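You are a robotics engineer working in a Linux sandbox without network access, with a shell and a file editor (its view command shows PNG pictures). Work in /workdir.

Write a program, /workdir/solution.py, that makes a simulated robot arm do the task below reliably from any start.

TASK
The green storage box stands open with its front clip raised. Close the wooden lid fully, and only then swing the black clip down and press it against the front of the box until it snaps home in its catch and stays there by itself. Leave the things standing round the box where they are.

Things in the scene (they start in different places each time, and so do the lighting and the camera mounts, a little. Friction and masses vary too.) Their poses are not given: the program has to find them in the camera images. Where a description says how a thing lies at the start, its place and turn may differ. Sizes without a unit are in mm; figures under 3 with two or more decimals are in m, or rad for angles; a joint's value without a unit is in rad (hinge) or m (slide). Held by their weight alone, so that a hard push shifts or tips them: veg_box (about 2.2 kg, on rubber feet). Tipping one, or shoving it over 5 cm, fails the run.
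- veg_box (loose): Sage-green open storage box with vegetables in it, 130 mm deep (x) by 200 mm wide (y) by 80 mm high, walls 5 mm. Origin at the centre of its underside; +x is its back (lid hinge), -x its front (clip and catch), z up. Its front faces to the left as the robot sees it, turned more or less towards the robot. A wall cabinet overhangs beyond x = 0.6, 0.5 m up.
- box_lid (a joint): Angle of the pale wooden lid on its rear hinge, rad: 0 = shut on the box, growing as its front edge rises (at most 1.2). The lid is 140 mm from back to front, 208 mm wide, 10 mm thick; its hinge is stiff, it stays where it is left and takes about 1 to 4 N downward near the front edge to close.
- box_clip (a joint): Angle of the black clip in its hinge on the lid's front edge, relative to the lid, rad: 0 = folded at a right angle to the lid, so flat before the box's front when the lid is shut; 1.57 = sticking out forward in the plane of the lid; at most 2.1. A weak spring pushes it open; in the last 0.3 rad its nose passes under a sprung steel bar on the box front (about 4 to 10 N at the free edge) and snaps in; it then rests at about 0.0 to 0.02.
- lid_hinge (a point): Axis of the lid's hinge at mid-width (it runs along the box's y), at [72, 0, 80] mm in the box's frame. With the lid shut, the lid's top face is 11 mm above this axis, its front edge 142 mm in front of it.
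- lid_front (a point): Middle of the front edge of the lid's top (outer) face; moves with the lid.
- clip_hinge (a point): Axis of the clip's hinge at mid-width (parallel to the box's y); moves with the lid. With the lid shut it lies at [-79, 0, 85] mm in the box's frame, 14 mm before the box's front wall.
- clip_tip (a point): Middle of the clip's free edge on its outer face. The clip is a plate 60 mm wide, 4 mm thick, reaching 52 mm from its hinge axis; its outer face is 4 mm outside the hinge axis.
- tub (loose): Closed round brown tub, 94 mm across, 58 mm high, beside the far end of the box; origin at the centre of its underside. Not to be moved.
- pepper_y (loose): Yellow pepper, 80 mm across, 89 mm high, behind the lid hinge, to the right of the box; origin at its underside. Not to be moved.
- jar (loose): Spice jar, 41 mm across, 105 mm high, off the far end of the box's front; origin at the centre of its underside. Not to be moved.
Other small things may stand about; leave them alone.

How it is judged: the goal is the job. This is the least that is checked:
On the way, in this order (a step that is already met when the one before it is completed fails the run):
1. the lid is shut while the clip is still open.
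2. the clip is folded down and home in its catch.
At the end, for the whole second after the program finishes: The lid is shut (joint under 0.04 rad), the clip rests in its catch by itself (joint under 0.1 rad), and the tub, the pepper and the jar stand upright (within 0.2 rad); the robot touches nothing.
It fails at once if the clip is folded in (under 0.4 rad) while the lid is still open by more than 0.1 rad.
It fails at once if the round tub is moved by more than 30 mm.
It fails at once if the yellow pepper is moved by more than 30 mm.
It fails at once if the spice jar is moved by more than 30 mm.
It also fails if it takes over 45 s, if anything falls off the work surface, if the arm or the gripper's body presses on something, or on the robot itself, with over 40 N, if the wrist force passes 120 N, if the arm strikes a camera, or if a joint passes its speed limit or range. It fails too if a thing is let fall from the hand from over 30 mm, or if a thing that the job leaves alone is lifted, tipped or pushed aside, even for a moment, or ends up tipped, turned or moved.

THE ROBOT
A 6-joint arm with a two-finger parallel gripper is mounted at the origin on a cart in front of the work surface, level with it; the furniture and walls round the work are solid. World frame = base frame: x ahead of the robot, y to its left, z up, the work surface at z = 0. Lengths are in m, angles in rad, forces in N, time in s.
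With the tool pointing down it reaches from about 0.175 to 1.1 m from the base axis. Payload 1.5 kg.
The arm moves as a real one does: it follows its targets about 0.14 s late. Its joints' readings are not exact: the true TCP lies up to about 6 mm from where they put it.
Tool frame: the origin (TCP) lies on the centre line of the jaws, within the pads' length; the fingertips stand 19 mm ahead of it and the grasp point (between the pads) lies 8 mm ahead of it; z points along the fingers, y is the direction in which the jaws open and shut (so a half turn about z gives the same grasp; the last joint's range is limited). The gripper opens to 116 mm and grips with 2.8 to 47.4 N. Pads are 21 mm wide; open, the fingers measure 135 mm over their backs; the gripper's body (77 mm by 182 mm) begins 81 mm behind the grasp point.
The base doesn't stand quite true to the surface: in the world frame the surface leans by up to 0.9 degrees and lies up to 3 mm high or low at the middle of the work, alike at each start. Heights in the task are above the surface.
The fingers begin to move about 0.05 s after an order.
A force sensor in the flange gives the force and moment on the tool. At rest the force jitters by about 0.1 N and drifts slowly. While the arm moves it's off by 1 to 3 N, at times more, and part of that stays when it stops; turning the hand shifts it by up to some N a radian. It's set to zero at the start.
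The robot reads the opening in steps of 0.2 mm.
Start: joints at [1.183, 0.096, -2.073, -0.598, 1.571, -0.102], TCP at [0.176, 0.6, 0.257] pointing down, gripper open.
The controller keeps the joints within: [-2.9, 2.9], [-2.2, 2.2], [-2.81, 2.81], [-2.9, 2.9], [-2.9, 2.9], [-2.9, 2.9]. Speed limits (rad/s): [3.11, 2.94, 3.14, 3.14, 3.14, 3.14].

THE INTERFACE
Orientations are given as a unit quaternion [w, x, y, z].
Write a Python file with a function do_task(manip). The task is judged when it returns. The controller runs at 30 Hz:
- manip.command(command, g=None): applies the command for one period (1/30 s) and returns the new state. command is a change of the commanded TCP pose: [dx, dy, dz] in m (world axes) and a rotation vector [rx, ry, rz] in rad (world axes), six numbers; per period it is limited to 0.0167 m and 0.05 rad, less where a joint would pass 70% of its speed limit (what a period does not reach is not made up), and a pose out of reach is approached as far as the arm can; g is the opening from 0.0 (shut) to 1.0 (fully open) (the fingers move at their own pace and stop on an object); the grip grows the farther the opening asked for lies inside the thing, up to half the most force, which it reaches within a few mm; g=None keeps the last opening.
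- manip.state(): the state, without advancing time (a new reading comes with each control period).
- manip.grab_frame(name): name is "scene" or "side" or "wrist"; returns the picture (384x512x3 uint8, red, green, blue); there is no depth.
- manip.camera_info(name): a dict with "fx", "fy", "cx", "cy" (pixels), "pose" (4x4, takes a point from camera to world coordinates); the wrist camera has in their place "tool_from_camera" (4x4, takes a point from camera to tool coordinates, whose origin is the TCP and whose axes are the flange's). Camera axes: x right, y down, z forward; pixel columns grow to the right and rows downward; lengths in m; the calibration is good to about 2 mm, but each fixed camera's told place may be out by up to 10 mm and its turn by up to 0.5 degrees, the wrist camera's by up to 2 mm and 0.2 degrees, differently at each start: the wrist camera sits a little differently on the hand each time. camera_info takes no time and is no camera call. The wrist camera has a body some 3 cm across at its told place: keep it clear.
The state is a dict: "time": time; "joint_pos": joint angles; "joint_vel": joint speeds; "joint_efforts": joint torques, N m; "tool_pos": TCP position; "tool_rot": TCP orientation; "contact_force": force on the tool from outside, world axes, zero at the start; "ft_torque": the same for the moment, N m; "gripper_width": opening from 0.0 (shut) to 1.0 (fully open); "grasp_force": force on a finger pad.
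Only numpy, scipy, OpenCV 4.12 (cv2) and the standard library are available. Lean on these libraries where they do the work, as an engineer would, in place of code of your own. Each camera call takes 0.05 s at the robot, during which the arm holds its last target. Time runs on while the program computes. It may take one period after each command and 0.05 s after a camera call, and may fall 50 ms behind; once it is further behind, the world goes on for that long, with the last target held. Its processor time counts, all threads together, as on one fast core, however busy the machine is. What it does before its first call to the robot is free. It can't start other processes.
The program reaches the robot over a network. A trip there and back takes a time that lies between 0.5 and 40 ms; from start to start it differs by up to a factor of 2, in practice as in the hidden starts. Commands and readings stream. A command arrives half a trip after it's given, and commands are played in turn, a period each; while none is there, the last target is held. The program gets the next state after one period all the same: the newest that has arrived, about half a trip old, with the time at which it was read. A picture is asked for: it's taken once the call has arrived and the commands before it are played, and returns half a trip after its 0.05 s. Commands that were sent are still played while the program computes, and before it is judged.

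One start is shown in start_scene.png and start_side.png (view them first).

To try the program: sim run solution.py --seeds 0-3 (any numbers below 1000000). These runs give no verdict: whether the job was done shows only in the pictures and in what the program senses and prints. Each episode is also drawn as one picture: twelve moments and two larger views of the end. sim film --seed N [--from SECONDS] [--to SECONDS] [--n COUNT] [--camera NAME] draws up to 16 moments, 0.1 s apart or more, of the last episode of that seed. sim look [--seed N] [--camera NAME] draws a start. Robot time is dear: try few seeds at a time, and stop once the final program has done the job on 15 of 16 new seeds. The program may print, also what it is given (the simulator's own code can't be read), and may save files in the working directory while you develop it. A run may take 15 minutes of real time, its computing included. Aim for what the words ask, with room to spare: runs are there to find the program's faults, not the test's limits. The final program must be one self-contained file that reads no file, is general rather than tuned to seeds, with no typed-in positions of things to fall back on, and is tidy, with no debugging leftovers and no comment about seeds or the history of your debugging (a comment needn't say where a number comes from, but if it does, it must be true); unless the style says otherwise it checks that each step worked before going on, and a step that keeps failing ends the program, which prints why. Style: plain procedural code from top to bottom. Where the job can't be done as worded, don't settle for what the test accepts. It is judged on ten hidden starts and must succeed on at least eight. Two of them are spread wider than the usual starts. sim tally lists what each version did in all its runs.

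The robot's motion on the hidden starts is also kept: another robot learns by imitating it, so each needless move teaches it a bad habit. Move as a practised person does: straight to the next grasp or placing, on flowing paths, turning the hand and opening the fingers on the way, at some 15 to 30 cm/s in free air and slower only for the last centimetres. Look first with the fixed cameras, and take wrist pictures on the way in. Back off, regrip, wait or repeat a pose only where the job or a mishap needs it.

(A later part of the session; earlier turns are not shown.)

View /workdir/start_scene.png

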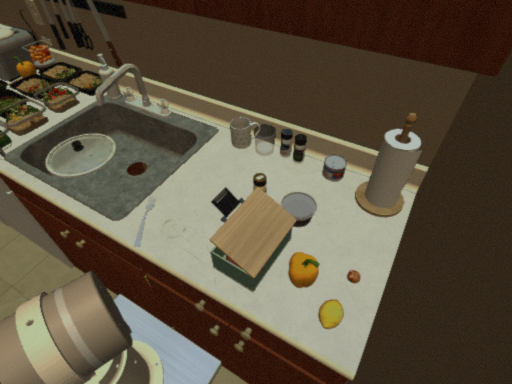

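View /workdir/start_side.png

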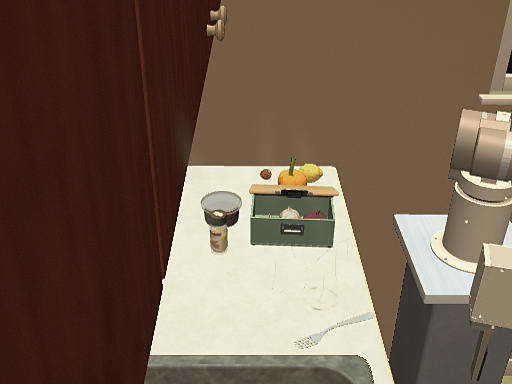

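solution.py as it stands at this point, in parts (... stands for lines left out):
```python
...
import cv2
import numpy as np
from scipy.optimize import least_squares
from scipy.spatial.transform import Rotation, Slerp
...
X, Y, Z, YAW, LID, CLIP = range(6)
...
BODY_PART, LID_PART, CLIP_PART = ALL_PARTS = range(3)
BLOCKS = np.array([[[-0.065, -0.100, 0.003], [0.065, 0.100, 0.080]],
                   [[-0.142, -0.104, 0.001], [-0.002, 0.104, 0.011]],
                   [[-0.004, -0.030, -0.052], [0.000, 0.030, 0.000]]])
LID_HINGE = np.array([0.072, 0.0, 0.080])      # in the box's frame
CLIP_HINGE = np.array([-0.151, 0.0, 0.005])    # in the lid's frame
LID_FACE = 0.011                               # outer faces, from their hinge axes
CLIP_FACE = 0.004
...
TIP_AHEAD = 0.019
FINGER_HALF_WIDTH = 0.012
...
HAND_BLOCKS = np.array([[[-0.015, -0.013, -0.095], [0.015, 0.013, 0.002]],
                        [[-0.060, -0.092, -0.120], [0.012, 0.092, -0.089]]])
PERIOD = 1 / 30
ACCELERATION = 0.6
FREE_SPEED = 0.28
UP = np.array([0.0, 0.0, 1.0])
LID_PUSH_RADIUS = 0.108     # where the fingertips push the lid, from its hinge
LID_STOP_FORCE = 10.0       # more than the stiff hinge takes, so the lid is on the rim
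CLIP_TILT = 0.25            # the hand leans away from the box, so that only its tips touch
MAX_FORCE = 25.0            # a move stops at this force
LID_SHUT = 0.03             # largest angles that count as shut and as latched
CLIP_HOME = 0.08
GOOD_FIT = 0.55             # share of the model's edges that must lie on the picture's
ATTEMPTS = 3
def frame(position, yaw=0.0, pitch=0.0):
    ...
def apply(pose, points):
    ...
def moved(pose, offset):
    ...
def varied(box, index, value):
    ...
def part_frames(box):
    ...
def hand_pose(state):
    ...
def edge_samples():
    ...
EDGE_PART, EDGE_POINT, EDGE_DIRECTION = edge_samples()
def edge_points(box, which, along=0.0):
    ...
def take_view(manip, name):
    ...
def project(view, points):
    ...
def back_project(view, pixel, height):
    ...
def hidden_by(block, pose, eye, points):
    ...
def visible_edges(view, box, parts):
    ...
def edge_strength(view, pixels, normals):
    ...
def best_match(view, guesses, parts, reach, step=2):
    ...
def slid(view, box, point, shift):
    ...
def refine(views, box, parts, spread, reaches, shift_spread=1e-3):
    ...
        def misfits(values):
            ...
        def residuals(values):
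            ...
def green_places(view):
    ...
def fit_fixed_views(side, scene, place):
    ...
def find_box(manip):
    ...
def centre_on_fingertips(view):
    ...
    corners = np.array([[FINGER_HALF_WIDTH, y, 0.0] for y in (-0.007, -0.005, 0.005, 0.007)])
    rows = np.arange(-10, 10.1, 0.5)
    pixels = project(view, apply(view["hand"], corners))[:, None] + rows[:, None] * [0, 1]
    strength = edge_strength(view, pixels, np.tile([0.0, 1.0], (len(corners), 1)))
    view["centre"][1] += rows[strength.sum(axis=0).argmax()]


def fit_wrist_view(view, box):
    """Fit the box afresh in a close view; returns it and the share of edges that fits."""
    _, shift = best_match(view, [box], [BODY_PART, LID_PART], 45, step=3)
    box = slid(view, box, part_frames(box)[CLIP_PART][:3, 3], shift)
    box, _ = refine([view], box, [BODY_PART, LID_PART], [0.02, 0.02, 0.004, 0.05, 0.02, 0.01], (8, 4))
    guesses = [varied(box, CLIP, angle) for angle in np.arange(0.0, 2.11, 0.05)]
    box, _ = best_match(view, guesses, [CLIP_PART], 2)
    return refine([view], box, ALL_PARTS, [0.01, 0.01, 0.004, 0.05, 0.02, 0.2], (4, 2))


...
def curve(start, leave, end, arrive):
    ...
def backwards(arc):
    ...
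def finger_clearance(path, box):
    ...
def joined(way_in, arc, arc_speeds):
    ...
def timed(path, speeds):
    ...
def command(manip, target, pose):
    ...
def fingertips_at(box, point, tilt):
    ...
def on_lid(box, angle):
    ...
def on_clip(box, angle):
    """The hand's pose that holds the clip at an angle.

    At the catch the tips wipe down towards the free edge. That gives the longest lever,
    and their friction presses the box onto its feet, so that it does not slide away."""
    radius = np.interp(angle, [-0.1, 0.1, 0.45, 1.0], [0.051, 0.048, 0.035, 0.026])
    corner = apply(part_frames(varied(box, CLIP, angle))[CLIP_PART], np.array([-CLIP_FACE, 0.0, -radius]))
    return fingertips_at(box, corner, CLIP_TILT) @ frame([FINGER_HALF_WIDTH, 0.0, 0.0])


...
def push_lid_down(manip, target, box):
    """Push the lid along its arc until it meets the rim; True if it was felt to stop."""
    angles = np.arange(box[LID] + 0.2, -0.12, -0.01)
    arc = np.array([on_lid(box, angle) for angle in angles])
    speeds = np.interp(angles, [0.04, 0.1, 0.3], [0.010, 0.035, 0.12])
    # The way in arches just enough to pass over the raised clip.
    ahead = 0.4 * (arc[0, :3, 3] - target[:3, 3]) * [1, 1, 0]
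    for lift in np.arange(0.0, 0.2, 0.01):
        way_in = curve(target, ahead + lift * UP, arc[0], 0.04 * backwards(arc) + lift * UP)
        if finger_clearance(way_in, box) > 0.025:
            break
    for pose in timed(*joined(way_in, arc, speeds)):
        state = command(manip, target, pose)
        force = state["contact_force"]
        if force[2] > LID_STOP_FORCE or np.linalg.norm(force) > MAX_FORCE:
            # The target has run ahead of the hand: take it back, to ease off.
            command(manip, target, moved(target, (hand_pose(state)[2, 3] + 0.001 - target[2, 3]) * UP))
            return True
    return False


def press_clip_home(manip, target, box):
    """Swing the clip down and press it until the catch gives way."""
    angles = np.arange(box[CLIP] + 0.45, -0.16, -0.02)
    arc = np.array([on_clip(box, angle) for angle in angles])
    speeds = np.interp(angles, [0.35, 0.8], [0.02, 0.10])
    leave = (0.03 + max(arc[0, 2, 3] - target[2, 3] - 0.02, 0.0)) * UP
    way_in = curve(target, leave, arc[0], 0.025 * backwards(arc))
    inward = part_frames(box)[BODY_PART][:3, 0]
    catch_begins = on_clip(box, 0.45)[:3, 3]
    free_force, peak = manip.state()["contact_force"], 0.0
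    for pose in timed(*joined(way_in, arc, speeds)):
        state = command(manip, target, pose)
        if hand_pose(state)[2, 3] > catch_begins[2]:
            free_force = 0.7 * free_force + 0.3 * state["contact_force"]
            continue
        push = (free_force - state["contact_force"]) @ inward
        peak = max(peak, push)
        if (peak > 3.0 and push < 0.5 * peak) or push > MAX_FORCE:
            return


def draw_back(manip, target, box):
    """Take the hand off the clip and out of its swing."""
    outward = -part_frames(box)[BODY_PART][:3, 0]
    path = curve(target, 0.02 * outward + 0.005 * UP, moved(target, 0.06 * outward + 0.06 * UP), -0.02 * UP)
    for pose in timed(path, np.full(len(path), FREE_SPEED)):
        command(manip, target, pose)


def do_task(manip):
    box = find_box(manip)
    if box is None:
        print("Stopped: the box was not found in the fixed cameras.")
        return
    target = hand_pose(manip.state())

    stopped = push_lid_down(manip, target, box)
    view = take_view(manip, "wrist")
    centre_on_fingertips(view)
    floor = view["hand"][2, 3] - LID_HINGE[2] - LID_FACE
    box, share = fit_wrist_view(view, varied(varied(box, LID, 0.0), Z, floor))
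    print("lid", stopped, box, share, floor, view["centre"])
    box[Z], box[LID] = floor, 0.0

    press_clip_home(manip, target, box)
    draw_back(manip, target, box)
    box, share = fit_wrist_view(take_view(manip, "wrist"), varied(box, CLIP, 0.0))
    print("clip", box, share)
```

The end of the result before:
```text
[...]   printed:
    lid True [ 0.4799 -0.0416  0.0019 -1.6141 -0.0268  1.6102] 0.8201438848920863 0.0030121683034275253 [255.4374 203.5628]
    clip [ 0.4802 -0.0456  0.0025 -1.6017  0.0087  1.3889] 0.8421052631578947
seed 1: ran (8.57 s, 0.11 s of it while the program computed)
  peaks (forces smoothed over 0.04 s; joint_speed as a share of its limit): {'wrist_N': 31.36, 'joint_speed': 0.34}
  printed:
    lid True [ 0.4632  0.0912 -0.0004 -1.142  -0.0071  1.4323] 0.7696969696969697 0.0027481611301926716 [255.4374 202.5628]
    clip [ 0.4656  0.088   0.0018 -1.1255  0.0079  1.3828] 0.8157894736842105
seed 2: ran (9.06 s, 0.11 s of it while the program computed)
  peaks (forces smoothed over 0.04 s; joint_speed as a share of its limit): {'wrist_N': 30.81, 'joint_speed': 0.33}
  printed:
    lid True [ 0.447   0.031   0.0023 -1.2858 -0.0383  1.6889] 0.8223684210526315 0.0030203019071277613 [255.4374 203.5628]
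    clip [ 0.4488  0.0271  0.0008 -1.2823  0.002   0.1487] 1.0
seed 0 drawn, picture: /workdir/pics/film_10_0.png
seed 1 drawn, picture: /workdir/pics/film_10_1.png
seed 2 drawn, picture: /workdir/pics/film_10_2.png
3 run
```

```bash
cd /workdir; cat > an.py <<'E'
import pickle,glob,sys
from solution import *
np.set_printoptions(precision=1,suppress=True,linewidth=170)
def runs(n): return [pickle.load(open(f,'rb')) for f in sorted(glob.glob('data/r_*'))[-n:]]
def targets(d):
    T=d['marks'][0][3]@frame(-TIP_AHEAD*UP); O=[]
    for c,s in d['log']:
        T=T.copy(); T[:3,3]+=c[:3]; T[:3,:3]=Rotation.from_rotvec(c[3:]).as_matrix()@T[:3,:3]; O.append(T@frame(TIP_AHEAD*UP))
    return O
if __name__=='__main__':
  L=[]
  for d in runs(int(sys.argv[1])):
    tg=targets(d); M=d['marks']; print('=====',M[0][2].round(3).tolist())
    box=M[1][2]; Bi=np.linalg.inv(part_frames(box)[0]); H=np.array([-.079,0,.085])
    cor=lambda T:(apply(Bi,apply(T,np.array([-FINGER_HALF_WIDTH,0,0])))-H)*1e3
    for i in list(range(M[1][1]-6,M[1][1]+6))+list(range(M[2][1]-26,M[2][1]+8)):
        s=d['log'][i][1]; a=cor(hand_pose(s))
        print(i,cor(tg[i]),a,'r %.1f phi %.2f'%(np.hypot(a[0],a[2]),np.arctan2(-a[0],-a[2])-np.arcsin(4/np.hypot(a[0],a[2]))),Bi[:3,:3]@s['contact_force'],'%.1f'%s['grasp_force'],'<' if i in(M[1][1]-1,M[2][1]-1) else '')
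    L.append(np.vstack([p['image'] for p in d['pics'] if p['name']=='wrist'][:2]))
  cv2.imwrite('a.png',np.hstack(L)[...,::-1])
E
python3 an.py 3
```

View /workdir/a.png

```text
===== [0.466, 0.092, -0.002, -1.138, 0.33, 1.55]
108 [55.7  3.3  4.8] [55.7  3.8  7.3] r 56.2 phi -1.77 [-1.1  2.7  0.6] 0.3 
109 [55.7  3.3  4.4] [55.7  3.8  6.9] r 56.1 phi -1.77 [-0.7  2.5  0.8] 0.4 
110 [55.6  3.3  4.1] [55.6  3.8  6.6] r 56.0 phi -1.76 [-0.6  2.4  0.9] 0.4 
111 [55.6  3.3  3.8] [55.6  3.8  6.3] r 56.0 phi -1.76 [-1.7 -1.4  8.1] 4.0 
112 [55.5  3.3  3.4] [55.6  4.   6.1] r 55.9 phi -1.75 [-3.2 -8.3 18.3] 9.0 
113 [55.5  3.3  7.2] [55.6  4.1  6. ] r 55.9 phi -1.75 [ -4.1 -13.7  26.2] 12.9 <
114 [55.5  3.3  7.9] [55.6  4.1  6. ] r 55.9 phi -1.75 [ -2.9 -14.1  27. ] 13.4 
115 [55.5  3.3  8.6] [55.6  4.1  6.1] r 55.9 phi -1.75 [ -2.3 -12.3  20.9] 10.3 
116 [55.3  3.3 10.2] [55.6  4.   6.2] r 55.9 phi -1.75 [-0.7 -8.3 12.7] 6.2 
117 [54.8  3.3 12.5] [55.5  3.8  6.4] r 55.9 phi -1.76 [2.2 0.2 2.8] 1.7 
118 [53.6  3.2 15.3] [55.1  3.6  6.7] r 55.5 phi -1.76 [-0.9  2.1 -0.3] 0.0 
119 [51.5  3.1 18.3] [54.7  3.1  7.1] r 55.1 phi -1.77 [-1.4  2.6 -0.2] 0.0 
155 [-17.4   0.  -34.2] [-20.1   0.  -29.6] r 35.8 phi 0.48 [-2.4  2.7  1.1] 0.3 
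156 [-17.1   0.  -34.9] [-19.4   0.  -30.7] r 36.4 phi 0.45 [-2.3  2.6  1.5] 0.3 
157 [-16.8   0.  -35.5] [-18.9   0.1 -31.6] r 36.8 phi 0.43 [-2.3  2.9  1.5] 0.3 
158 [-16.5   0.  -36.1] [-18.4   0.1 -32.4] r 37.3 phi 0.41 [-2.8  2.5  1.2] 0.3 
159 [-16.2   0.  -36.7] [-18.    0.2 -33.1] r 37.7 phi 0.39 [-3.   2.1  1.4] 0.3 
160 [-15.9   0.  -37.3] [-17.7   0.3 -33.7] r 38.1 phi 0.38 [-2.9  2.1  1.4] 0.3 
161 [-15.6   0.  -37.9] [-17.3   0.4 -34.3] r 38.5 phi 0.36 [-2.7  2.1  1.3] 0.3 
162 [-15.3   0.  -38.5] [-17.    0.4 -34.9] r 38.8 phi 0.35 [-2.9  2.2  1.4] 0.3 
163 [-15.    0.  -39.1] [-16.7   0.5 -35.5] r 39.2 phi 0.34 [-3.   2.2  1.3] 0.3 
164 [-14.7   0.  -39.7] [-16.4   0.5 -36.1] r 39.6 phi 0.33 [-2.7  2.2  1.2] 0.3 
165 [-14.3   0.  -40.2] [-16.1   0.5 -36.6] r 40.0 phi 0.31 [-2.5  2.2  1.5] 0.3 
166 [-14.    0.  -40.8] [-15.8   0.5 -37.2] r 40.4 phi 0.30 [-2.6  2.4  1.3] 0.3 
167 [-13.6   0.  -41.3] [-15.5   0.5 -37.8] r 40.9 phi 0.29 [-3.   2.2  1.1] 0.3 
168 [-13.2   0.  -41.9] [-15.1   0.5 -38.4] r 41.3 phi 0.28 [-3.2  2.2  1. ] 0.3 
169 [-12.8   0.  -42.4] [-14.8   0.5 -39.1] r 41.8 phi 0.27 [-3.   2.2  1.2] 0.3 
170 [-12.4   0.  -43. ] [-14.4   0.5 -39.6] r 42.2 phi 0.25 [-3.   1.6  1.3] 0.3 
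171 [-12.    0.  -43.5] [-14.    0.5 -40.3] r 42.6 phi 0.24 [-2.8  2.2  1.1] 0.3 
172 [-11.6   0.  -44. ] [-13.7   0.4 -40.8] r 43.1 phi 0.23 [-2.6  2.4  1.4] 0.3 
173 [-11.2   0.  -44.6] [-13.3   0.4 -41.4] r 43.5 phi 0.22 [-3.1  2.6  1.3] 0.3 
174 [-10.8   0.  -45.1] [-12.9   0.4 -42. ] r 43.9 phi 0.21 [-3.6  2.5  2.1] 0.7 
175 [-10.4   0.  -45.6] [-12.6   0.6 -42.4] r 44.2 phi 0.20 [-5.8  1.   5.9] 2.2 
176 [ -9.9   0.  -46.1] [-12.3   0.8 -42.8] r 44.5 phi 0.19 [-8.5 -1.   9.2] 3.8 
177 [ -9.5   0.  -46.6] [-12.    0.9 -43.1] r 44.8 phi 0.18 [-8.7 -0.8 10.2] 4.0 
178 [ -9.    0.  -47.1] [-11.7   1.1 -43.5] r 45.1 phi 0.17 [-11.2  -2.5  13.2] 5.4 
179 [ -8.5   0.  -47.5] [-11.3   1.3 -43.9] r 45.3 phi 0.16 [-8.4  0.   9.6] 3.9 
180 [ -7.9   0.  -47.8] [-10.9   1.3 -44.3] r 45.7 phi 0.15 [-6.8  1.2  6.9] 2.7 <
181 [ -8.5   0.  -47.6] [-10.4   1.3 -44.8] r 46.0 phi 0.14 [-6.8  1.6  7.1] 2.7 
182 [ -9.2  -0.  -47.4] [ -9.9   1.3 -45.3] r 46.4 phi 0.13 [-6.7  1.8  6.8] 2.5 
183 [-10.8  -0.  -46.9] [ -9.5   1.2 -45.7] r 46.7 phi 0.12 [-5.9  3.2  5.4] 1.9 
184 [-13.    0.  -46.1] [ -9.4   1.1 -46. ] r 47.0 phi 0.12 [-6.1  3.   5.8] 2.1 
185 [-15.7   0.  -44.9] [ -9.5   1.1 -46.1] r 47.0 phi 0.12 [-5.9  3.1  4.9] 2.0 
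186 [-19.    0.  -43.2] [ -9.5   1.1 -46.1] r 47.0 phi 0.12 [-4.7  3.5  4.8] 1.8 
187 [-22.7   0.  -41. ] [ -9.9   0.9 -46.1] r 47.2 phi 0.13 [-2.   3.2  1.1] 0.1 
188 [-26.9   0.  -38.3] [-11.1  -0.  -46.4] r 47.7 phi 0.15 [-1.6  2.8  0.3] 0.0 
===== [0.474, -0.03, 0.0, -1.602, 0.618, 1.5]
137 [44.1 -6.7  5. ] [43.9 -6.4  7.4] r 44.5 phi -1.83 [ 0.6 -1.8  0.7] 0.4 
138 [44.1 -6.7  4.7] [43.8 -6.4  7. ] r 44.4 phi -1.82 [ 0.8 -1.8  0.8] 0.4 
139 [44.1 -6.7  4.3] [43.8 -6.4  6.7] r 44.3 phi -1.81 [ 0.6 -1.5  0.8] 0.4 
140 [44.  -6.7  4. ] [43.7 -6.4  6.4] r 44.2 phi -1.81 [ 0.8 -2.9  4.1] 2.1 
141 [44.  -6.7  3.7] [43.7 -6.3  6.2] r 44.2 phi -1.80 [-0.3 -9.6 13.9] 6.8 
142 [44.  -6.7  7.2] [43.7 -6.1  6.1] r 44.1 phi -1.80 [ -0.3 -14.7  22.2] 10.9 <
143 [44.  -6.7  7.9] [43.7 -6.1  6.1] r 44.1 phi -1.80 [  0.5 -14.8  19.7] 9.8 
144 [44.  -6.7  8.6] [43.7 -6.2  6.1] r 44.1 phi -1.80 [  0.9 -13.7  15.3] 7.5 
145 [43.8 -6.6 10.2] [43.7 -6.2  6.2] r 44.1 phi -1.80 [ 1.2 -9.3 10.5] 5.2 
146 [43.4 -6.6 12.5] [43.7 -6.4  6.4] r 44.2 phi -1.81 [ 1.7 -3.4  3.6] 1.7 
147 [42.5 -6.5 15.4] [43.6 -6.7  6.6] r 44.1 phi -1.81 [ 0.6 -1.7 -0.1] 0.0 
148 [40.8 -6.2 18.8] [43.4 -7.3  7. ] r 43.9 phi -1.82 [ 0.3 -1.1 -0.7] 0.0 
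186 [-16.8  -0.  -35.4] [-19.5   3.3 -29.6] r 35.5 phi 0.47 [-0.  -1.6 -0.7] 0.3 
187 [-16.6  -0.  -36. ] [-19.    3.  -30.6] r 36.0 phi 0.44 [-0.3 -1.2 -0.8] 0.3 
188 [-16.3  -0.  -36.6] [-18.6   2.6 -31.6] r 36.6 phi 0.42 [-0.1 -1.  -0.4] 0.3 
189 [-16.    0.  -37.2] [-18.1   2.1 -32.5] r 37.2 phi 0.40 [-0.4 -1.2 -0.4] 0.3 
190 [-15.7  -0.  -37.8] [-17.8   1.8 -33.4] r 37.8 phi 0.38 [-0.5 -1.  -0.6] 0.3 
191 [-15.4  -0.  -38.4] [-17.4   1.5 -34.2] r 38.3 phi 0.37 [-0.4 -1.3 -0.6] 0.3 
192 [-15.  -0. -39.] [-17.1   1.2 -34.9] r 38.9 phi 0.35 [-0.1 -1.4 -0.7] 0.3 
193 [-14.7  -0.  -39.6] [-16.7   1.  -35.6] r 39.4 phi 0.34 [ 0.  -1.3 -0.8] 0.3 
194 [-14.3  -0.  -40.2] [-16.4   0.9 -36.3] r 39.8 phi 0.32 [-0.3 -1.4 -0.6] 0.3 
195 [-14.    0.  -40.7] [-16.1   0.8 -37. ] r 40.3 phi 0.31 [-0.3 -1.5 -0.4] 0.3 
196 [-13.6   0.  -41.3] [-15.7   0.7 -37.6] r 40.8 phi 0.30 [-0.7 -1.8 -0.4] 0.3 
197 [-13.3  -0.  -41.8] [-15.4   0.6 -38.2] r 41.2 phi 0.29 [-0.5 -1.5 -0.5] 0.3 
198 [-12.9  -0.  -42.4] [-15.    0.5 -38.8] r 41.6 phi 0.27 [-0.4 -1.5 -0.4] 0.3 
199 [-12.5  -0.  -42.9] [-14.6   0.5 -39.5] r 42.1 phi 0.26 [-0.1 -1.5 -0.4] 0.3 
200 [-12.1  -0.  -43.5] [-14.2   0.4 -40.1] r 42.6 phi 0.25 [-0.3 -1.5 -0.5] 0.3 
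201 [-11.7  -0.  -44. ] [-13.8   0.4 -40.7] r 43.0 phi 0.23 [-0.4 -1.5 -0.5] 0.3 
202 [-11.3  -0.  -44.5] [-13.5   0.3 -41.3] r 43.4 phi 0.22 [-0.7 -1.8 -0.6] 0.3 
203 [-10.9  -0.  -45. ] [-13.1   0.3 -41.9] r 43.9 phi 0.21 [-0.6 -1.5 -0.1] 0.3 
204 [-10.4  -0.  -45.5] [-12.7   0.3 -42.4] r 44.3 phi 0.20 [-1.2 -1.9  0.1] 0.6 
205 [-10.  -0. -46.] [-12.4   0.4 -42.9] r 44.6 phi 0.19 [-3.1 -3.   3.2] 2.0 
206 [ -9.5  -0.  -46.5] [-12.1   0.6 -43.2] r 44.9 phi 0.18 [-4.9 -3.6  4.7] 2.9 
207 [ -9.1  -0.  -47. ] [-11.9   0.8 -43.6] r 45.2 phi 0.18 [-6.8 -4.9  7.2] 4.3 
208 [ -8.6  -0.  -47.4] [-11.7   1.  -43.9] r 45.5 phi 0.17 [-8.9 -6.2  9.8] 5.7 
209 [ -8.    0.  -47.8] [-11.7   1.2 -44.3] r 45.8 phi 0.17 [-10.   -6.6  11.4] 6.4 
210 [ -7.4  -0.  -48. ] [-11.6   1.4 -44.6] r 46.1 phi 0.17 [-11.8  -6.3  11.5] 6.5 
211 [ -6.8  -0.  -48.3] [-11.1   1.5 -44.9] r 46.2 phi 0.16 [-5.8 -3.3  5.4] 3.2 <
212 [ -7.4  -0.  -48.2] [-10.5   1.5 -45.3] r 46.6 phi 0.14 [-5.5 -2.5  5.3] 3.1 
213 [ -8.1  -0.  -48. ] [ -9.9   1.5 -45.8] r 46.9 phi 0.13 [-3.8 -1.6  3.3] 2.4 
214 [ -9.7  -0.  -47.4] [ -9.3   1.4 -46.2] r 47.1 phi 0.11 [-3.7 -1.1  3.1] 2.2 
215 [-11.9  -0.  -46.6] [ -9.    1.3 -46.4] r 47.3 phi 0.11 [-2.8 -0.3  1.6] 1.5 
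216 [-14.6  -0.  -45.4] [ -8.9   1.2 -46.5] r 47.3 phi 0.10 [-2.3 -0.6  1. ] 1.2 
217 [-17.8  -0.  -43.7] [ -8.9   1.2 -46.5] r 47.3 phi 0.10 [-2.1 -0.5  0.9] 1.2 
218 [-21.6   0.  -41.5] [ -9.1   1.  -46.5] r 47.4 phi 0.11 [-0.3 -0.1 -0.1] 0.4 
219 [-25.8   0.  -38.9] [ -9.9  -0.3 -47.1] r 48.2 phi 0.12 [ 0.6 -1.6 -1.5] 0.0 
===== [0.447, 0.039, -0.003, -1.277, 0.598, 1.7]
121 [48.2  1.9  4.8] [48.4  2.1  8. ] r 49.0 phi -1.82 [-0.1  0.5  0.7] 0.3 
122 [48.2  1.9  4.5] [48.2  2.1  7.5] r 48.8 phi -1.81 [0.3 0.6 0.8] 0.3 
123 [48.1  1.9  4.2] [48.1  2.1  7. ] r 48.6 phi -1.80 [0.3 0.1 1. ] 0.4 
124 [48.1  1.9  3.9] [48.   2.1  6.5] r 48.5 phi -1.79 [0.3 0.1 1.2] 0.4 
125 [48.1  1.8  3.5] [48.   2.3  6.3] r 48.4 phi -1.78 [-1.3 -6.2 12.6] 5.9 
126 [48.1  1.8  7.3] [48.   2.4  6.1] r 48.4 phi -1.78 [ -3.2 -13.3  23.5] 11.3 <
127 [48.   1.8  8. ] [48.   2.5  6. ] r 48.4 phi -1.78 [ -2.7 -15.1  26.2] 12.8 
128 [48.   1.8  8.7] [48.   2.4  6.1] r 48.4 phi -1.78 [ -2.1 -13.5  19.2] 9.3 
129 [47.9  1.8 10.3] [48.   2.4  6.3] r 48.4 phi -1.78 [-0.5 -8.4 11.1] 5.3 
130 [47.5  1.8 12.6] [48.   2.2  6.5] r 48.4 phi -1.79 [ 1.5 -0.7  2.4] 1.0 
131 [46.5  1.8 15.5] [47.8  1.9  6.7] r 48.3 phi -1.79 [-0.1  0.7  0.5] 0.0 
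132 [44.8  1.7 18.8] [47.5  1.5  7.2] r 48.0 phi -1.81 [-0.1  1.1  0.1] 0.0 
169 [-17.3  -0.  -34.3] [-20.3   0.  -29.5] r 35.8 phi 0.49 [-1.4  0.2  0.6] 0.3 
170 [-17.  -0. -35.] [-19.6   0.  -30.6] r 36.4 phi 0.46 [-1.1  0.3  0.8] 0.3 
171 [-16.8  -0.  -35.6] [-19.1   0.1 -31.5] r 36.8 phi 0.44 [-1.2  0.5  1.1] 0.3 
172 [-16.5   0.  -36.2] [-18.6   0.1 -32.3] r 37.3 phi 0.41 [-0.9  0.   1.3] 0.3 
173 [-16.2   0.  -36.8] [-18.2   0.2 -33. ] r 37.7 phi 0.40 [-1.4 -0.   0.9] 0.3 
174 [-15.9  -0.  -37.4] [-17.8   0.3 -33.7] r 38.1 phi 0.38 [-1.1  0.4  0.9] 0.3 
175 [-15.6  -0.  -38. ] [-17.5   0.4 -34.3] r 38.5 phi 0.37 [-1.4  0.4  1. ] 0.3 
176 [-15.3  -0.  -38.6] [-17.1   0.4 -34.8] r 38.8 phi 0.35 [-1.3  0.2  1.1] 0.3 
177 [-14.9   0.  -39.2] [-16.8   0.5 -35.4] r 39.2 phi 0.34 [-1.2  0.4  1.1] 0.3 
178 [-14.6   0.  -39.8] [-16.5   0.5 -36. ] r 39.6 phi 0.33 [-0.5  0.6  1.1] 0.3 
179 [-14.2  -0.  -40.3] [-16.2   0.5 -36.6] r 40.0 phi 0.32 [-1.1  0.4  1. ] 0.3 
180 [-13.9  -0.  -40.9] [-15.9   0.5 -37.2] r 40.4 phi 0.30 [-0.9  0.6  0.8] 0.3 
181 [-13.5  -0.  -41.4] [-15.6   0.5 -37.8] r 40.9 phi 0.29 [-1.1  0.3  0.6] 0.3 
182 [-13.1  -0.  -42. ] [-15.2   0.5 -38.4] r 41.3 phi 0.28 [-1.1  0.4  0.5] 0.3 
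183 [-12.8   0.  -42.5] [-14.9   0.5 -39. ] r 41.7 phi 0.27 [-0.9  0.5  0.7] 0.3 
184 [-12.4   0.  -43.1] [-14.5   0.4 -39.6] r 42.2 phi 0.26 [-1.3  0.2  1. ] 0.3 
185 [-12.   -0.  -43.6] [-14.1   0.4 -40.2] r 42.6 phi 0.24 [-1.2  0.2  1.1] 0.3 
186 [-11.6   0.  -44.1] [-13.8   0.4 -40.8] r 43.1 phi 0.23 [-0.8  0.3  0.6] 0.3 
187 [-11.1   0.  -44.7] [-13.4   0.4 -41.4] r 43.5 phi 0.22 [-1.   0.6  0.6] 0.3 
188 [-10.7  -0.  -45.2] [-12.9   0.4 -41.9] r 43.9 phi 0.21 [-2.1  0.   2.1] 0.9 
189 [-10.3  -0.  -45.7] [-12.6   0.5 -42.3] r 44.2 phi 0.20 [-4.1 -1.7  6. ] 2.4 
190 [ -9.8  -0.  -46.2] [-12.3   0.7 -42.7] r 44.5 phi 0.19 [-5.9 -2.9  8. ] 3.6 
191 [ -9.4   0.  -46.7] [-12.1   0.9 -43.1] r 44.8 phi 0.18 [-9.2 -4.3 11.5] 5.3 
192 [ -8.9   0.  -47.2] [-11.9   1.1 -43.5] r 45.1 phi 0.18 [-11.8  -5.   14.1] 6.7 
193 [ -8.4   0.  -47.5] [-11.7   1.3 -43.8] r 45.3 phi 0.17 [-8.1 -1.6  9.6] 4.7 
194 [ -7.8   0.  -47.8] [-11.2   1.3 -44.3] r 45.6 phi 0.16 [-4.8 -0.1  6.3] 2.6 <
195 [ -8.4  -0.  -47.7] [-10.7   1.3 -44.8] r 46.0 phi 0.15 [-5.1  0.1  6.5] 2.6 
196 [ -9.1  -0.  -47.5] [-10.2   1.3 -45.3] r 46.4 phi 0.13 [-4.4  0.4  5.8] 2.3 
197 [-10.7   0.  -47. ] [ -9.7   1.2 -45.7] r 46.8 phi 0.12 [-3.5  1.3  4.9] 1.9 
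198 [-12.9   0.  -46.1] [ -9.5   1.2 -46.1] r 47.0 phi 0.12 [-4.5  1.5  5.6] 2.2 
199 [-15.6   0.  -44.9] [ -9.6   1.1 -46.2] r 47.2 phi 0.12 [-4.6  1.6  4.6] 2.1 
200 [-18.9   0.  -43.2] [ -9.6   1.1 -46.2] r 47.2 phi 0.12 [-4.   1.3  4.8] 2.0 
201 [-22.6   0.  -41.1] [ -9.8   1.  -46.2] r 47.2 phi 0.12 [-2.   1.8  1.7] 0.7 
202 [-26.8   0.  -38.4] [-10.7   0.1 -46.4] r 47.7 phi 0.14 [-0.   0.7  0.1] 0.0
```

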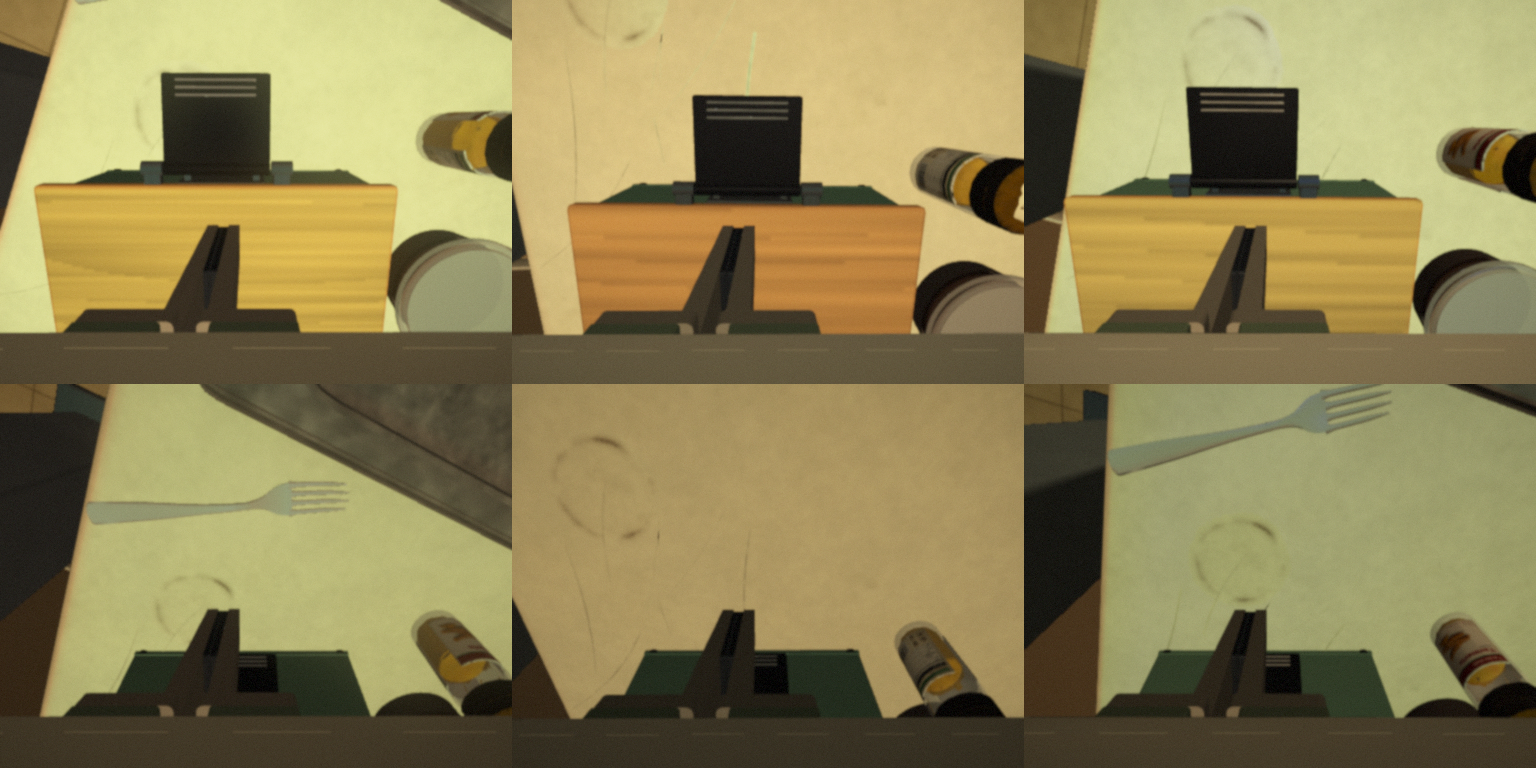

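```bash
cd /workdir; python3 - <<'E'
s=open('solution.py').read()
s=s.replace("[0.051, 0.048, 0.035, 0.026]","[0.048, 0.048, 0.035, 0.026]")
s=s.replace("""        peak = max(peak, push)
        if (peak > 3.0 and push < 0.5 * peak) or push > MAX_FORCE:
            return
""","""        past_bar = (hand_pose(state)[:3, 3] - on_clip(box, 0.1)[:3, 3]) @ inward > 0.0
        if push > (8.0 if past_bar else MAX_FORCE):
            return
""").replace('free_force, peak = manip.state()["contact_force"], 0.0','free_force = manip.state()["contact_force"]')
s=s.replace("speeds = np.interp(angles, [0.04, 0.1, 0.3], [0.010, 0.035, 0.12])","speeds = np.interp(angles, [0.06, 0.12, 0.3], [0.008, 0.04, 0.12])")
s=s.replace("""    outward = -part_frames(box)[BODY_PART][:3, 0]
    path = curve(target, 0.02 * outward + 0.005 * UP, moved(target, 0.06 * outward + 0.06 * UP), -0.02 * UP)
""","""    axes = part_frames(box)[BODY_PART][:3, :3]
    end = moved(target, axes @ [-0.06, -0.035, 0.07])
    path = curve(target, axes @ [-0.02, 0.0, 0.008], end, axes @ [0.015, 0.015, -0.03])
""")
s=s.replace('''def fit_wrist_view(view, box):''','''def fit_wrist_view(view, box, clip_angles):''').replace("for angle in np.arange(0.0, 2.11, 0.05)]\n    box, _ = best_match(view","for angle in clip_angles]\n    box, _ = best_match(view")
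s=s.replace("Z, floor))","Z, floor), np.arange(0.4, 2.11, 0.05))").replace("varied(box, CLIP, 0.0))\n","varied(box, CLIP, 0.0), np.arange(0.0, 0.41, 0.04))\n")
open('solution.py','w').write(s)
E
sed -i 's/list(range(M\[1\]\[1\]-6,M\[1\]\[1\]+6))+list(range(M\[2\]\[1\]-26/list(range(M[1][1]-3,M[1][1]+2))+list(range(M[2][1]-28/' an.py
cat solution.py wrap.py > dev.py; sim run dev.py --seeds 2-4; python3 an.py 3
```

View /workdir/a.png

```text
seed 2: ran (9.86 s, 0.11 s of it while the program computed)
  peaks (forces smoothed over 0.04 s; joint_speed as a share of its limit): {'wrist_N': 26.09, 'joint_speed': 0.33}
  printed:
    lid True [ 0.447   0.031   0.0023 -1.2862 -0.0388  1.6941] 0.8355263157894737 0.0031025798751567572 [255.4374 203.5628]
    clip [ 0.448   0.0258 -0.0005 -1.2773 -0.0105  0.0778] 0.8804347826086957
seed 3: ran (10.31 s, 0.11 s of it while the program computed)
  peaks (forces smoothed over 0.04 s; joint_speed as a share of its limit): {'wrist_N': 22.06, 'joint_speed': 0.32}
  printed:
    lid True [ 0.4874 -0.0726  0.0016 -1.1519 -0.0134  1.6324] 0.8357142857142857 0.003302005710847735 [255.4374 201.5628]
    clip [ 0.4886 -0.077   0.0006 -1.1506 -0.002   0.0762] 0.78125
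seed 4: ran (10.51 s, 0.12 s of it while the program computed)
  peaks (forces smoothed over 0.04 s; joint_speed as a share of its limit): {'wrist_N': 21.4, 'joint_speed': 0.27}
  printed:
    lid True [ 0.5179 -0.0197 -0.0003 -1.4507 -0.0219  1.7356] 0.8902439024390244 0.0027903479611558722 [255.4374 199.5628]
    clip [ 0.5172 -0.022  -0.0015 -1.4479  0.027   0.1459] 0.7920792079207921
seed 2 drawn, picture: /workdir/pics/film_13_2.png
seed 3 drawn, picture: /workdir/pics/film_13_3.png
seed 4 drawn, picture: /workdir/pics/film_13_4.png
3 run
===== [0.447, 0.039, -0.003, -1.277, 0.598, 1.7]
131 [48.2  1.9  4.1] [48.   2.3  6.3] r 48.4 phi -1.78 [-0.3 -1.2  4.9] 2.3 
132 [48.1  1.9  3.9] [48.   2.4  6.2] r 48.4 phi -1.78 [-2.  -6.7 13.5] 6.4 
133 [48.1  1.9  7.2] [48.   2.5  6.1] r 48.4 phi -1.78 [ -2.8 -11.1  20.8] 9.9 <
134 [48.1  1.9  7.9] [48.   2.5  6. ] r 48.3 phi -1.78 [ -2.8 -12.8  23.5] 11.4 
135 [48.1  1.9  8.6] [48.   2.5  6. ] r 48.3 phi -1.78 [ -2.4 -11.6  19.3] 9.5 
189 [-13.1   0.  -42. ] [-15.2   0.5 -38.4] r 41.3 phi 0.28 [-0.9  0.1  1. ] 0.3 
190 [-12.8   0.  -42.6] [-14.9   0.5 -39. ] r 41.7 phi 0.27 [-1.   0.   0.8] 0.3 
191 [-12.4   0.  -43.1] [-14.5   0.4 -39.6] r 42.2 phi 0.26 [-1.2  0.3  0.6] 0.3 
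192 [-12.    0.  -43.6] [-14.1   0.4 -40.2] r 42.6 phi 0.24 [-1.6  0.6  0.6] 0.3 
193 [-11.6   0.  -44.2] [-13.8   0.4 -40.8] r 43.1 phi 0.23 [-1.1  0.9  0.6] 0.3 
194 [-11.1   0.  -44.7] [-13.4   0.4 -41.4] r 43.5 phi 0.22 [-1.4  0.9  0.7] 0.3 
195 [-10.7   0.  -45.2] [-13.    0.4 -41.9] r 43.9 phi 0.21 [-1.6  0.5  1.9] 0.6 
196 [-10.3   0.  -45.7] [-12.7   0.5 -42.4] r 44.3 phi 0.20 [-4.  -0.8  5.4] 2.1 
197 [ -9.8   0.  -46.2] [-12.4   0.7 -42.8] r 44.5 phi 0.19 [-5.7 -1.9  8.2] 3.3 
198 [ -9.4   0.  -46.7] [-12.1   0.9 -43.2] r 44.8 phi 0.18 [-8.6 -3.6 11.7] 5.1 
199 [ -8.9   0.  -47.2] [-11.9   1.  -43.5] r 45.1 phi 0.18 [-11.9  -5.6  15.2] 6.9 
200 [ -8.3   0.  -47.4] [-11.5   1.2 -43.9] r 45.3 phi 0.17 [-7.3 -2.1  9.9] 4.2 
201 [ -7.7   0.  -47.6] [-11.1   1.3 -44.3] r 45.7 phi 0.16 [-5.9 -0.6  6.9] 2.9 
202 [ -7.    0.  -47.7] [-10.6   1.3 -44.8] r 46.1 phi 0.14 [-5.4 -0.4  6.8] 2.9 
203 [ -6.3   0.  -47.7] [-10.    1.3 -45.3] r 46.4 phi 0.13 [-5.4 -0.1  5.3] 2.2 
204 [ -5.7   0.  -47.8] [ -9.4   1.2 -45.7] r 46.6 phi 0.12 [-3.9  0.4  4.9] 1.9 
205 [ -5.    0.  -47.9] [ -8.8   1.2 -46. ] r 46.8 phi 0.10 [-4.   0.3  3.7] 1.5 
206 [ -4.4   0.  -48. ] [ -8.1   1.2 -46.2] r 46.9 phi 0.09 [-3.8  0.5  3.6] 1.5 
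207 [ -3.7   0.  -48. ] [ -7.4   1.2 -46.4] r 47.0 phi 0.07 [-3.6  0.8  2.8] 1.2 
208 [ -3.    0.  -48.1] [ -6.6   1.  -46.6] r 47.1 phi 0.06 [-2.5  1.1  1.8] 0.9 
209 [ -2.4   0.  -48.1] [ -5.9   0.8 -46.8] r 47.2 phi 0.04 [-2.3  1.3  1.5] 0.8 
210 [ -1.7   0.  -48.1] [ -5.2   0.5 -47. ] r 47.3 phi 0.03 [-1.9  0.9  0.5] 0.6 
211 [ -1.    0.  -48.2] [ -4.4   0.2 -47.3] r 47.5 phi 0.01 [-1.8  0.7  0.4] 0.2 
212 [ -0.4   0.  -48.2] [ -3.6  -0.1 -47.5] r 47.6 phi -0.01 [-1.2  0.1  0. ] 0.0 
213 [  0.3   0.  -48.2] [ -2.9  -0.4 -47.6] r 47.7 phi -0.02 [-0.8  0.1 -0.1] 0.0 
214 [  1.    0.  -48.2] [ -2.2  -0.4 -47.7] r 47.8 phi -0.04 [-1.8  0.8  0.3] 0.6 
215 [  1.6   0.  -48.1] [ -1.7  -0.4 -47.7] r 47.8 phi -0.05 [-6.8  0.2  0.8] 2.9 
216 [  2.3   0.  -48.1] [ -1.5  -0.3 -47.8] r 47.8 phi -0.05 [-9.3 -0.2  2.1] 4.1 <
217 [  1.7  -0.  -47.9] [ -1.3  -0.2 -47.8] r 47.9 phi -0.06 [-11.4  -1.2   2.9] 5.2 
218 [  1.   -0.  -47.6] [ -1.1  -0.2 -47.9] r 47.9 phi -0.06 [-13.5  -1.6   3.9] 6.2 
219 [ -0.4  -0.1 -46.9] [ -0.8  -0.2 -47.9] r 47.9 phi -0.07 [-12.7  -1.    3.1] 5.8 
220 [ -2.5  -0.4 -45.8] [ -0.6  -0.2 -47.9] r 47.9 phi -0.07 [-10.    0.1   2.7] 4.6 
221 [ -5.   -0.8 -44.3] [ -0.6  -0.2 -47.9] r 47.9 phi -0.07 [-10.3  -0.4   2.7] 4.6 
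222 [ -8.   -1.5 -42.3] [ -0.6  -0.2 -47.9] r 47.9 phi -0.07 [-10.1  -0.1   2. ] 4.6 
223 [-11.3  -2.6 -39.7] [ -0.8  -0.2 -47.6] r 47.6 phi -0.07 [-7.5 -0.  -2.1] 3.5 
224 [-15.   -4.  -36.6] [ -1.3  -0.7 -47.2] r 47.2 phi -0.06 [-3.3  1.6 -2.3] 1.2 
===== [0.487, -0.064, 0.001, -1.145, 0.377, 1.65]
144 [46.9  3.6  4.2] [46.8  4.1  6.3] r 47.2 phi -1.79 [-0.8 -2.2  4.8] 2.4 
145 [46.9  3.6  4. ] [46.8  4.2  6.1] r 47.2 phi -1.79 [-3.5 -6.3 12. ] 5.9 
146 [46.9  3.6  7.2] [46.8  4.2  6. ] r 47.2 phi -1.78 [-5.7 -9.3 18.1] 9.0 <
147 [46.9  3.6  7.9] [46.8  4.2  6. ] r 47.2 phi -1.78 [ -5.3 -10.8  19.5] 9.7 
148 [46.8  3.6  8.6] [46.8  4.2  6. ] r 47.2 phi -1.78 [ -4.8 -10.3  18.3] 9.1 
203 [-12.6   0.  -42.8] [-14.5  -0.2 -39.6] r 42.2 phi 0.26 [-0.6 -0.7  0.4] 0.3 
204 [-12.2   0.  -43.3] [-14.1  -0.1 -40.1] r 42.5 phi 0.24 [-0.9 -0.8 -0.3] 0.3 
205 [-11.8   0.  -43.8] [-13.6   0.  -40.6] r 42.9 phi 0.23 [-0.8 -0.9  0.2] 0.3 
206 [-11.4   0.  -44.4] [-13.2   0.1 -41.2] r 43.2 phi 0.22 [-1.  -0.9  0.1] 0.3 
207 [-11.    0.  -44.9] [-12.9   0.2 -41.7] r 43.7 phi 0.21 [-1.1 -0.2  0.1] 0.3 
208 [-10.5   0.  -45.4] [-12.5   0.2 -42.3] r 44.1 phi 0.20 [-1.4 -0.8  1. ] 0.8 
209 [-10.1   0.  -45.9] [-12.2   0.4 -42.8] r 44.5 phi 0.19 [-3.6 -2.5  4.1] 2.1 
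210 [ -9.7   0.  -46.4] [-12.    0.5 -43.2] r 44.9 phi 0.18 [-5.6 -2.7  6.6] 3.3 
211 [ -9.2   0.  -46.9] [-11.7   0.7 -43.6] r 45.2 phi 0.17 [-7.8 -3.7  9.2] 4.6 
212 [ -8.7   0.  -47.3] [-11.5   0.8 -44.1] r 45.5 phi 0.17 [-10.2  -4.8  12.7] 6.2 
213 [ -8.1   0.  -47.5] [-11.2   1.  -44.5] r 45.9 phi 0.16 [-8.5 -2.2  9.2] 4.6 
214 [ -7.4   0.  -47.6] [-10.8   1.  -44.9] r 46.2 phi 0.15 [-4.9 -1.9  5.5] 2.6 
215 [ -6.8   0.  -47.7] [-10.3   1.  -45.4] r 46.6 phi 0.14 [-5.3 -0.9  5.5] 2.7 
216 [ -6.1   0.  -47.8] [ -9.7   1.  -45.8] r 46.8 phi 0.12 [-4.  -0.7  3.9] 2.2 
217 [ -5.4   0.  -47.9] [ -9.    1.  -46.2] r 47.1 phi 0.11 [-4.3 -0.5  3.9] 2.1 
218 [ -4.8   0.  -47.9] [ -8.4   0.9 -46.4] r 47.2 phi 0.09 [-3.3 -0.5  3. ] 1.7 
219 [ -4.1   0.  -48. ] [ -7.6   0.9 -46.7] r 47.3 phi 0.08 [-2.7  0.   1.9] 1.3 
220 [ -3.4   0.  -48. ] [ -6.9   0.8 -46.8] r 47.3 phi 0.06 [-2.3 -0.1  1.6] 1.2 
221 [ -2.8   0.  -48.1] [ -6.2   0.7 -47. ] r 47.4 phi 0.05 [-2.4  0.1  0.9] 1.0 
222 [ -2.1   0.  -48.1] [ -5.5   0.7 -47.1] r 47.4 phi 0.03 [-2.3  0.5  0.5] 0.7 
223 [ -1.4   0.  -48.1] [ -4.7   0.5 -47.2] r 47.4 phi 0.02 [-1.7  0.1 -0. ] 0.6 
224 [ -0.8   0.  -48.2] [ -4.    0.4 -47.3] r 47.5 phi 0.00 [-1.3 -0.3 -0.6] 0.2 
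225 [ -0.1   0.  -48.2] [ -3.3   0.2 -47.4] r 47.5 phi -0.01 [-0.6 -0.8 -0.3] 0.0 
226 [  0.6   0.  -48.2] [ -2.6   0.1 -47.5] r 47.6 phi -0.03 [-0.7 -0.9 -0.5] 0.0 
227 [  1.2   0.  -48.1] [ -1.9  -0.  -47.6] r 47.6 phi -0.04 [-1.4 -0.6 -0.3] 0.3 
228 [  1.9   0.  -48.1] [ -1.4  -0.  -47.6] r 47.7 phi -0.05 [-4.5 -0.7  0.7] 2.1 
229 [  2.6   0.  -48.1] [ -1.1   0.  -47.8] r 47.8 phi -0.06 [-7.7 -0.9  2.8] 3.6 
230 [  2.9   0.  -48.1] [ -0.9   0.1 -47.9] r 47.9 phi -0.07 [-10.6  -1.4   4.6] 4.9 <
231 [  2.4  -0.  -47.8] [ -0.7   0.1 -47.9] r 48.0 phi -0.07 [-13.   -1.7   6.8] 6.0 
232 [  1.7  -0.  -47.5] [ -0.4   0.1 -48. ] r 48.0 phi -0.08 [-12.4  -1.    6.3] 5.9 
233 [  0.2  -0.1 -46.8] [ -0.    0.1 -47.9] r 47.9 phi -0.08 [-9.5 -0.6  4.6] 4.5 
234 [ -1.9  -0.4 -45.8] [  0.1   0.1 -47.9] r 47.9 phi -0.08 [-9.4 -0.9  3.9] 4.5 
235 [ -4.4  -0.8 -44.2] [  0.1   0.1 -47.9] r 47.9 phi -0.08 [-9.7 -1.   3.7] 4.4 
236 [ -7.4  -1.5 -42.2] [  0.1   0.1 -47.8] r 47.8 phi -0.09 [-9.  -1.5  1.6] 4.4 
237 [-10.7  -2.6 -39.7] [ -0.2   0.2 -47.4] r 47.4 phi -0.08 [-6.8 -1.8 -4.6] 3.2 
238 [-14.4  -4.  -36.6] [ -0.7   0.2 -46.6] r 46.6 phi -0.07 [-3.4 -1.8 -3.2] 1.1 
===== [0.514, -0.016, 0.0, -1.447, 0.599, 1.75]
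151 [51.1 -3.2  4.2] [50.8 -2.9  6.2] r 51.2 phi -1.77 [ 1.3 -1.   5. ] 2.4 
152 [51.1 -3.2  4. ] [50.8 -2.8  6.1] r 51.2 phi -1.77 [ 0.8 -5.8 12.2] 5.9 
153 [51.1 -3.2  7.1] [50.8 -2.7  6. ] r 51.2 phi -1.77 [-0.7 -9.7 17.7] 8.7 <
154 [51.  -3.2  7.8] [50.8 -2.7  6. ] r 51.2 phi -1.77 [ -0.1 -10.1  18.8] 9.2 
155 [51.  -3.2  8.5] [50.8 -2.7  6. ] r 51.2 phi -1.77 [  0.1 -10.   18.8] 9.2 
209 [-13.3   0.  -41.8] [-15.3   1.3 -37.8] r 40.8 phi 0.29 [0.  2.  1.6] 0.3 
210 [-12.9   0.  -42.3] [-14.9   1.  -38.6] r 41.4 phi 0.27 [-0.2  1.8  1.6] 0.3 
211 [-12.5   0.  -42.9] [-14.6   0.8 -39.3] r 41.9 phi 0.26 [-0.2  1.5  1.3] 0.3 
212 [-12.1   0.  -43.4] [-14.2   0.7 -39.9] r 42.4 phi 0.25 [-0.2  1.3  1.5] 0.3 
213 [-11.7   0.  -43.9] [-13.8   0.6 -40.6] r 42.9 phi 0.23 [-0.4  1.2  1.2] 0.3 
214 [-11.3   0.  -44.5] [-13.4   0.5 -41.2] r 43.3 phi 0.22 [-0.4  1.3  1. ] 0.3 
215 [-10.9   0.  -45. ] [-13.1   0.6 -41.7] r 43.7 phi 0.21 [-2.1  0.1  4.5] 1.6 
216 [-10.5   0.  -45.5] [-12.8   0.8 -42.1] r 44.0 phi 0.20 [-4.3 -1.6  7.4] 2.9 
217 [-10.   0. -46.] [-12.5   1.  -42.4] r 44.2 phi 0.20 [-5.2 -2.1  9.5] 3.6 
218 [ -9.6   0.  -46.5] [-12.3   1.1 -42.8] r 44.5 phi 0.19 [-7.2 -3.  11.5] 4.8 
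219 [ -9.1   0.  -47. ] [-12.1   1.3 -43.1] r 44.8 phi 0.18 [-9.7 -5.6 14.9] 6.4 
220 [ -8.6   0.  -47.3] [-11.7   1.5 -43.5] r 45.0 phi 0.17 [-5.6 -0.9  8.2] 3.2 
221 [ -7.9   0.  -47.5] [-11.3   1.5 -43.9] r 45.4 phi 0.16 [-4.7 -0.1  7.6] 3.0 
222 [ -7.3   0.  -47.6] [-10.8   1.5 -44.4] r 45.7 phi 0.15 [-4.   0.3  6. ] 2.3 
223 [ -6.6   0.  -47.7] [-10.2   1.5 -44.9] r 46.0 phi 0.14 [-3.   0.5  6.1] 2.1 
224 [ -5.9   0.  -47.8] [ -9.6   1.5 -45.3] r 46.3 phi 0.12 [-3.7  1.1  4.9] 1.9 
225 [ -5.3   0.  -47.9] [ -9.    1.6 -45.6] r 46.5 phi 0.11 [-2.7  1.2  4.3] 1.8 
226 [ -4.6   0.  -47.9] [ -8.3   1.5 -45.9] r 46.7 phi 0.09 [-2.3  2.4  4. ] 1.4 
227 [ -4.   0. -48.] [ -7.6   1.3 -46.2] r 46.8 phi 0.08 [-2.7  2.9  2.9] 1.2 
228 [ -3.3   0.  -48.1] [ -6.8   1.  -46.5] r 47.0 phi 0.06 [-2.   2.4  1.8] 0.9 
229 [ -2.6   0.  -48.1] [ -6.    0.8 -46.8] r 47.2 phi 0.04 [-1.8  2.4  1.4] 0.6 
230 [ -2.    0.  -48.1] [ -5.3   0.4 -47.1] r 47.4 phi 0.03 [-1.2  1.7  0.9] 0.4 
231 [ -1.3   0.  -48.1] [ -4.5   0.  -47.4] r 47.6 phi 0.01 [-0.6  1.5  0.9] 0.1 
232 [ -0.6   0.  -48.2] [ -3.7  -0.3 -47.6] r 47.8 phi -0.01 [0.4 0.9 0.2] 0.0 
233 [  0.    0.  -48.2] [ -3.   -0.5 -47.8] r 47.9 phi -0.02 [-0.4  1.1  0.5] 0.3 
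234 [  0.7   0.  -48.2] [ -2.4  -0.5 -47.8] r 47.9 phi -0.03 [-3.5  1.2  0.8] 1.8 
235 [  1.4   0.  -48.1] [ -2.1  -0.4 -47.8] r 47.9 phi -0.04 [-6.8  0.4  1.5] 3.6 
236 [  2.    0.  -48.1] [ -1.9  -0.3 -47.9] r 47.9 phi -0.04 [-9.   0.   2.2] 4.6 <
237 [  1.5  -0.  -47.9] [ -1.7  -0.3 -47.9] r 48.0 phi -0.05 [-11.   -0.4   3.1] 5.5 
238 [  0.8  -0.  -47.6] [ -1.6  -0.3 -48. ] r 48.0 phi -0.05 [-13.   -0.9   3.7] 6.3 
239 [ -0.7  -0.1 -46.9] [ -1.5  -0.3 -48. ] r 48.0 phi -0.05 [-13.8  -0.7   4.5] 6.8 
240 [ -2.8  -0.4 -45.8] [ -1.5  -0.3 -48. ] r 48.0 phi -0.05 [-14.   -0.7   4.7] 6.7 
241 [ -5.3  -0.8 -44.3] [ -1.5  -0.3 -48. ] r 48.0 phi -0.05 [-13.7  -0.5   4.5] 6.7 
242 [ -8.3  -1.5 -42.3] [ -1.5  -0.3 -48. ] r 48.0 phi -0.05 [-13.6  -0.7   4.4] 6.7 
243 [-11.6  -2.6 -39.7] [ -1.8  -0.3 -47.8] r 47.9 phi -0.05 [-10.2  -0.2   0.2] 5.3 
244 [-15.3  -4.  -36.6] [ -2.4  -0.8 -47.4] r 47.5 phi -0.03 [-4.4  3.3 -3.3] 2.0
```

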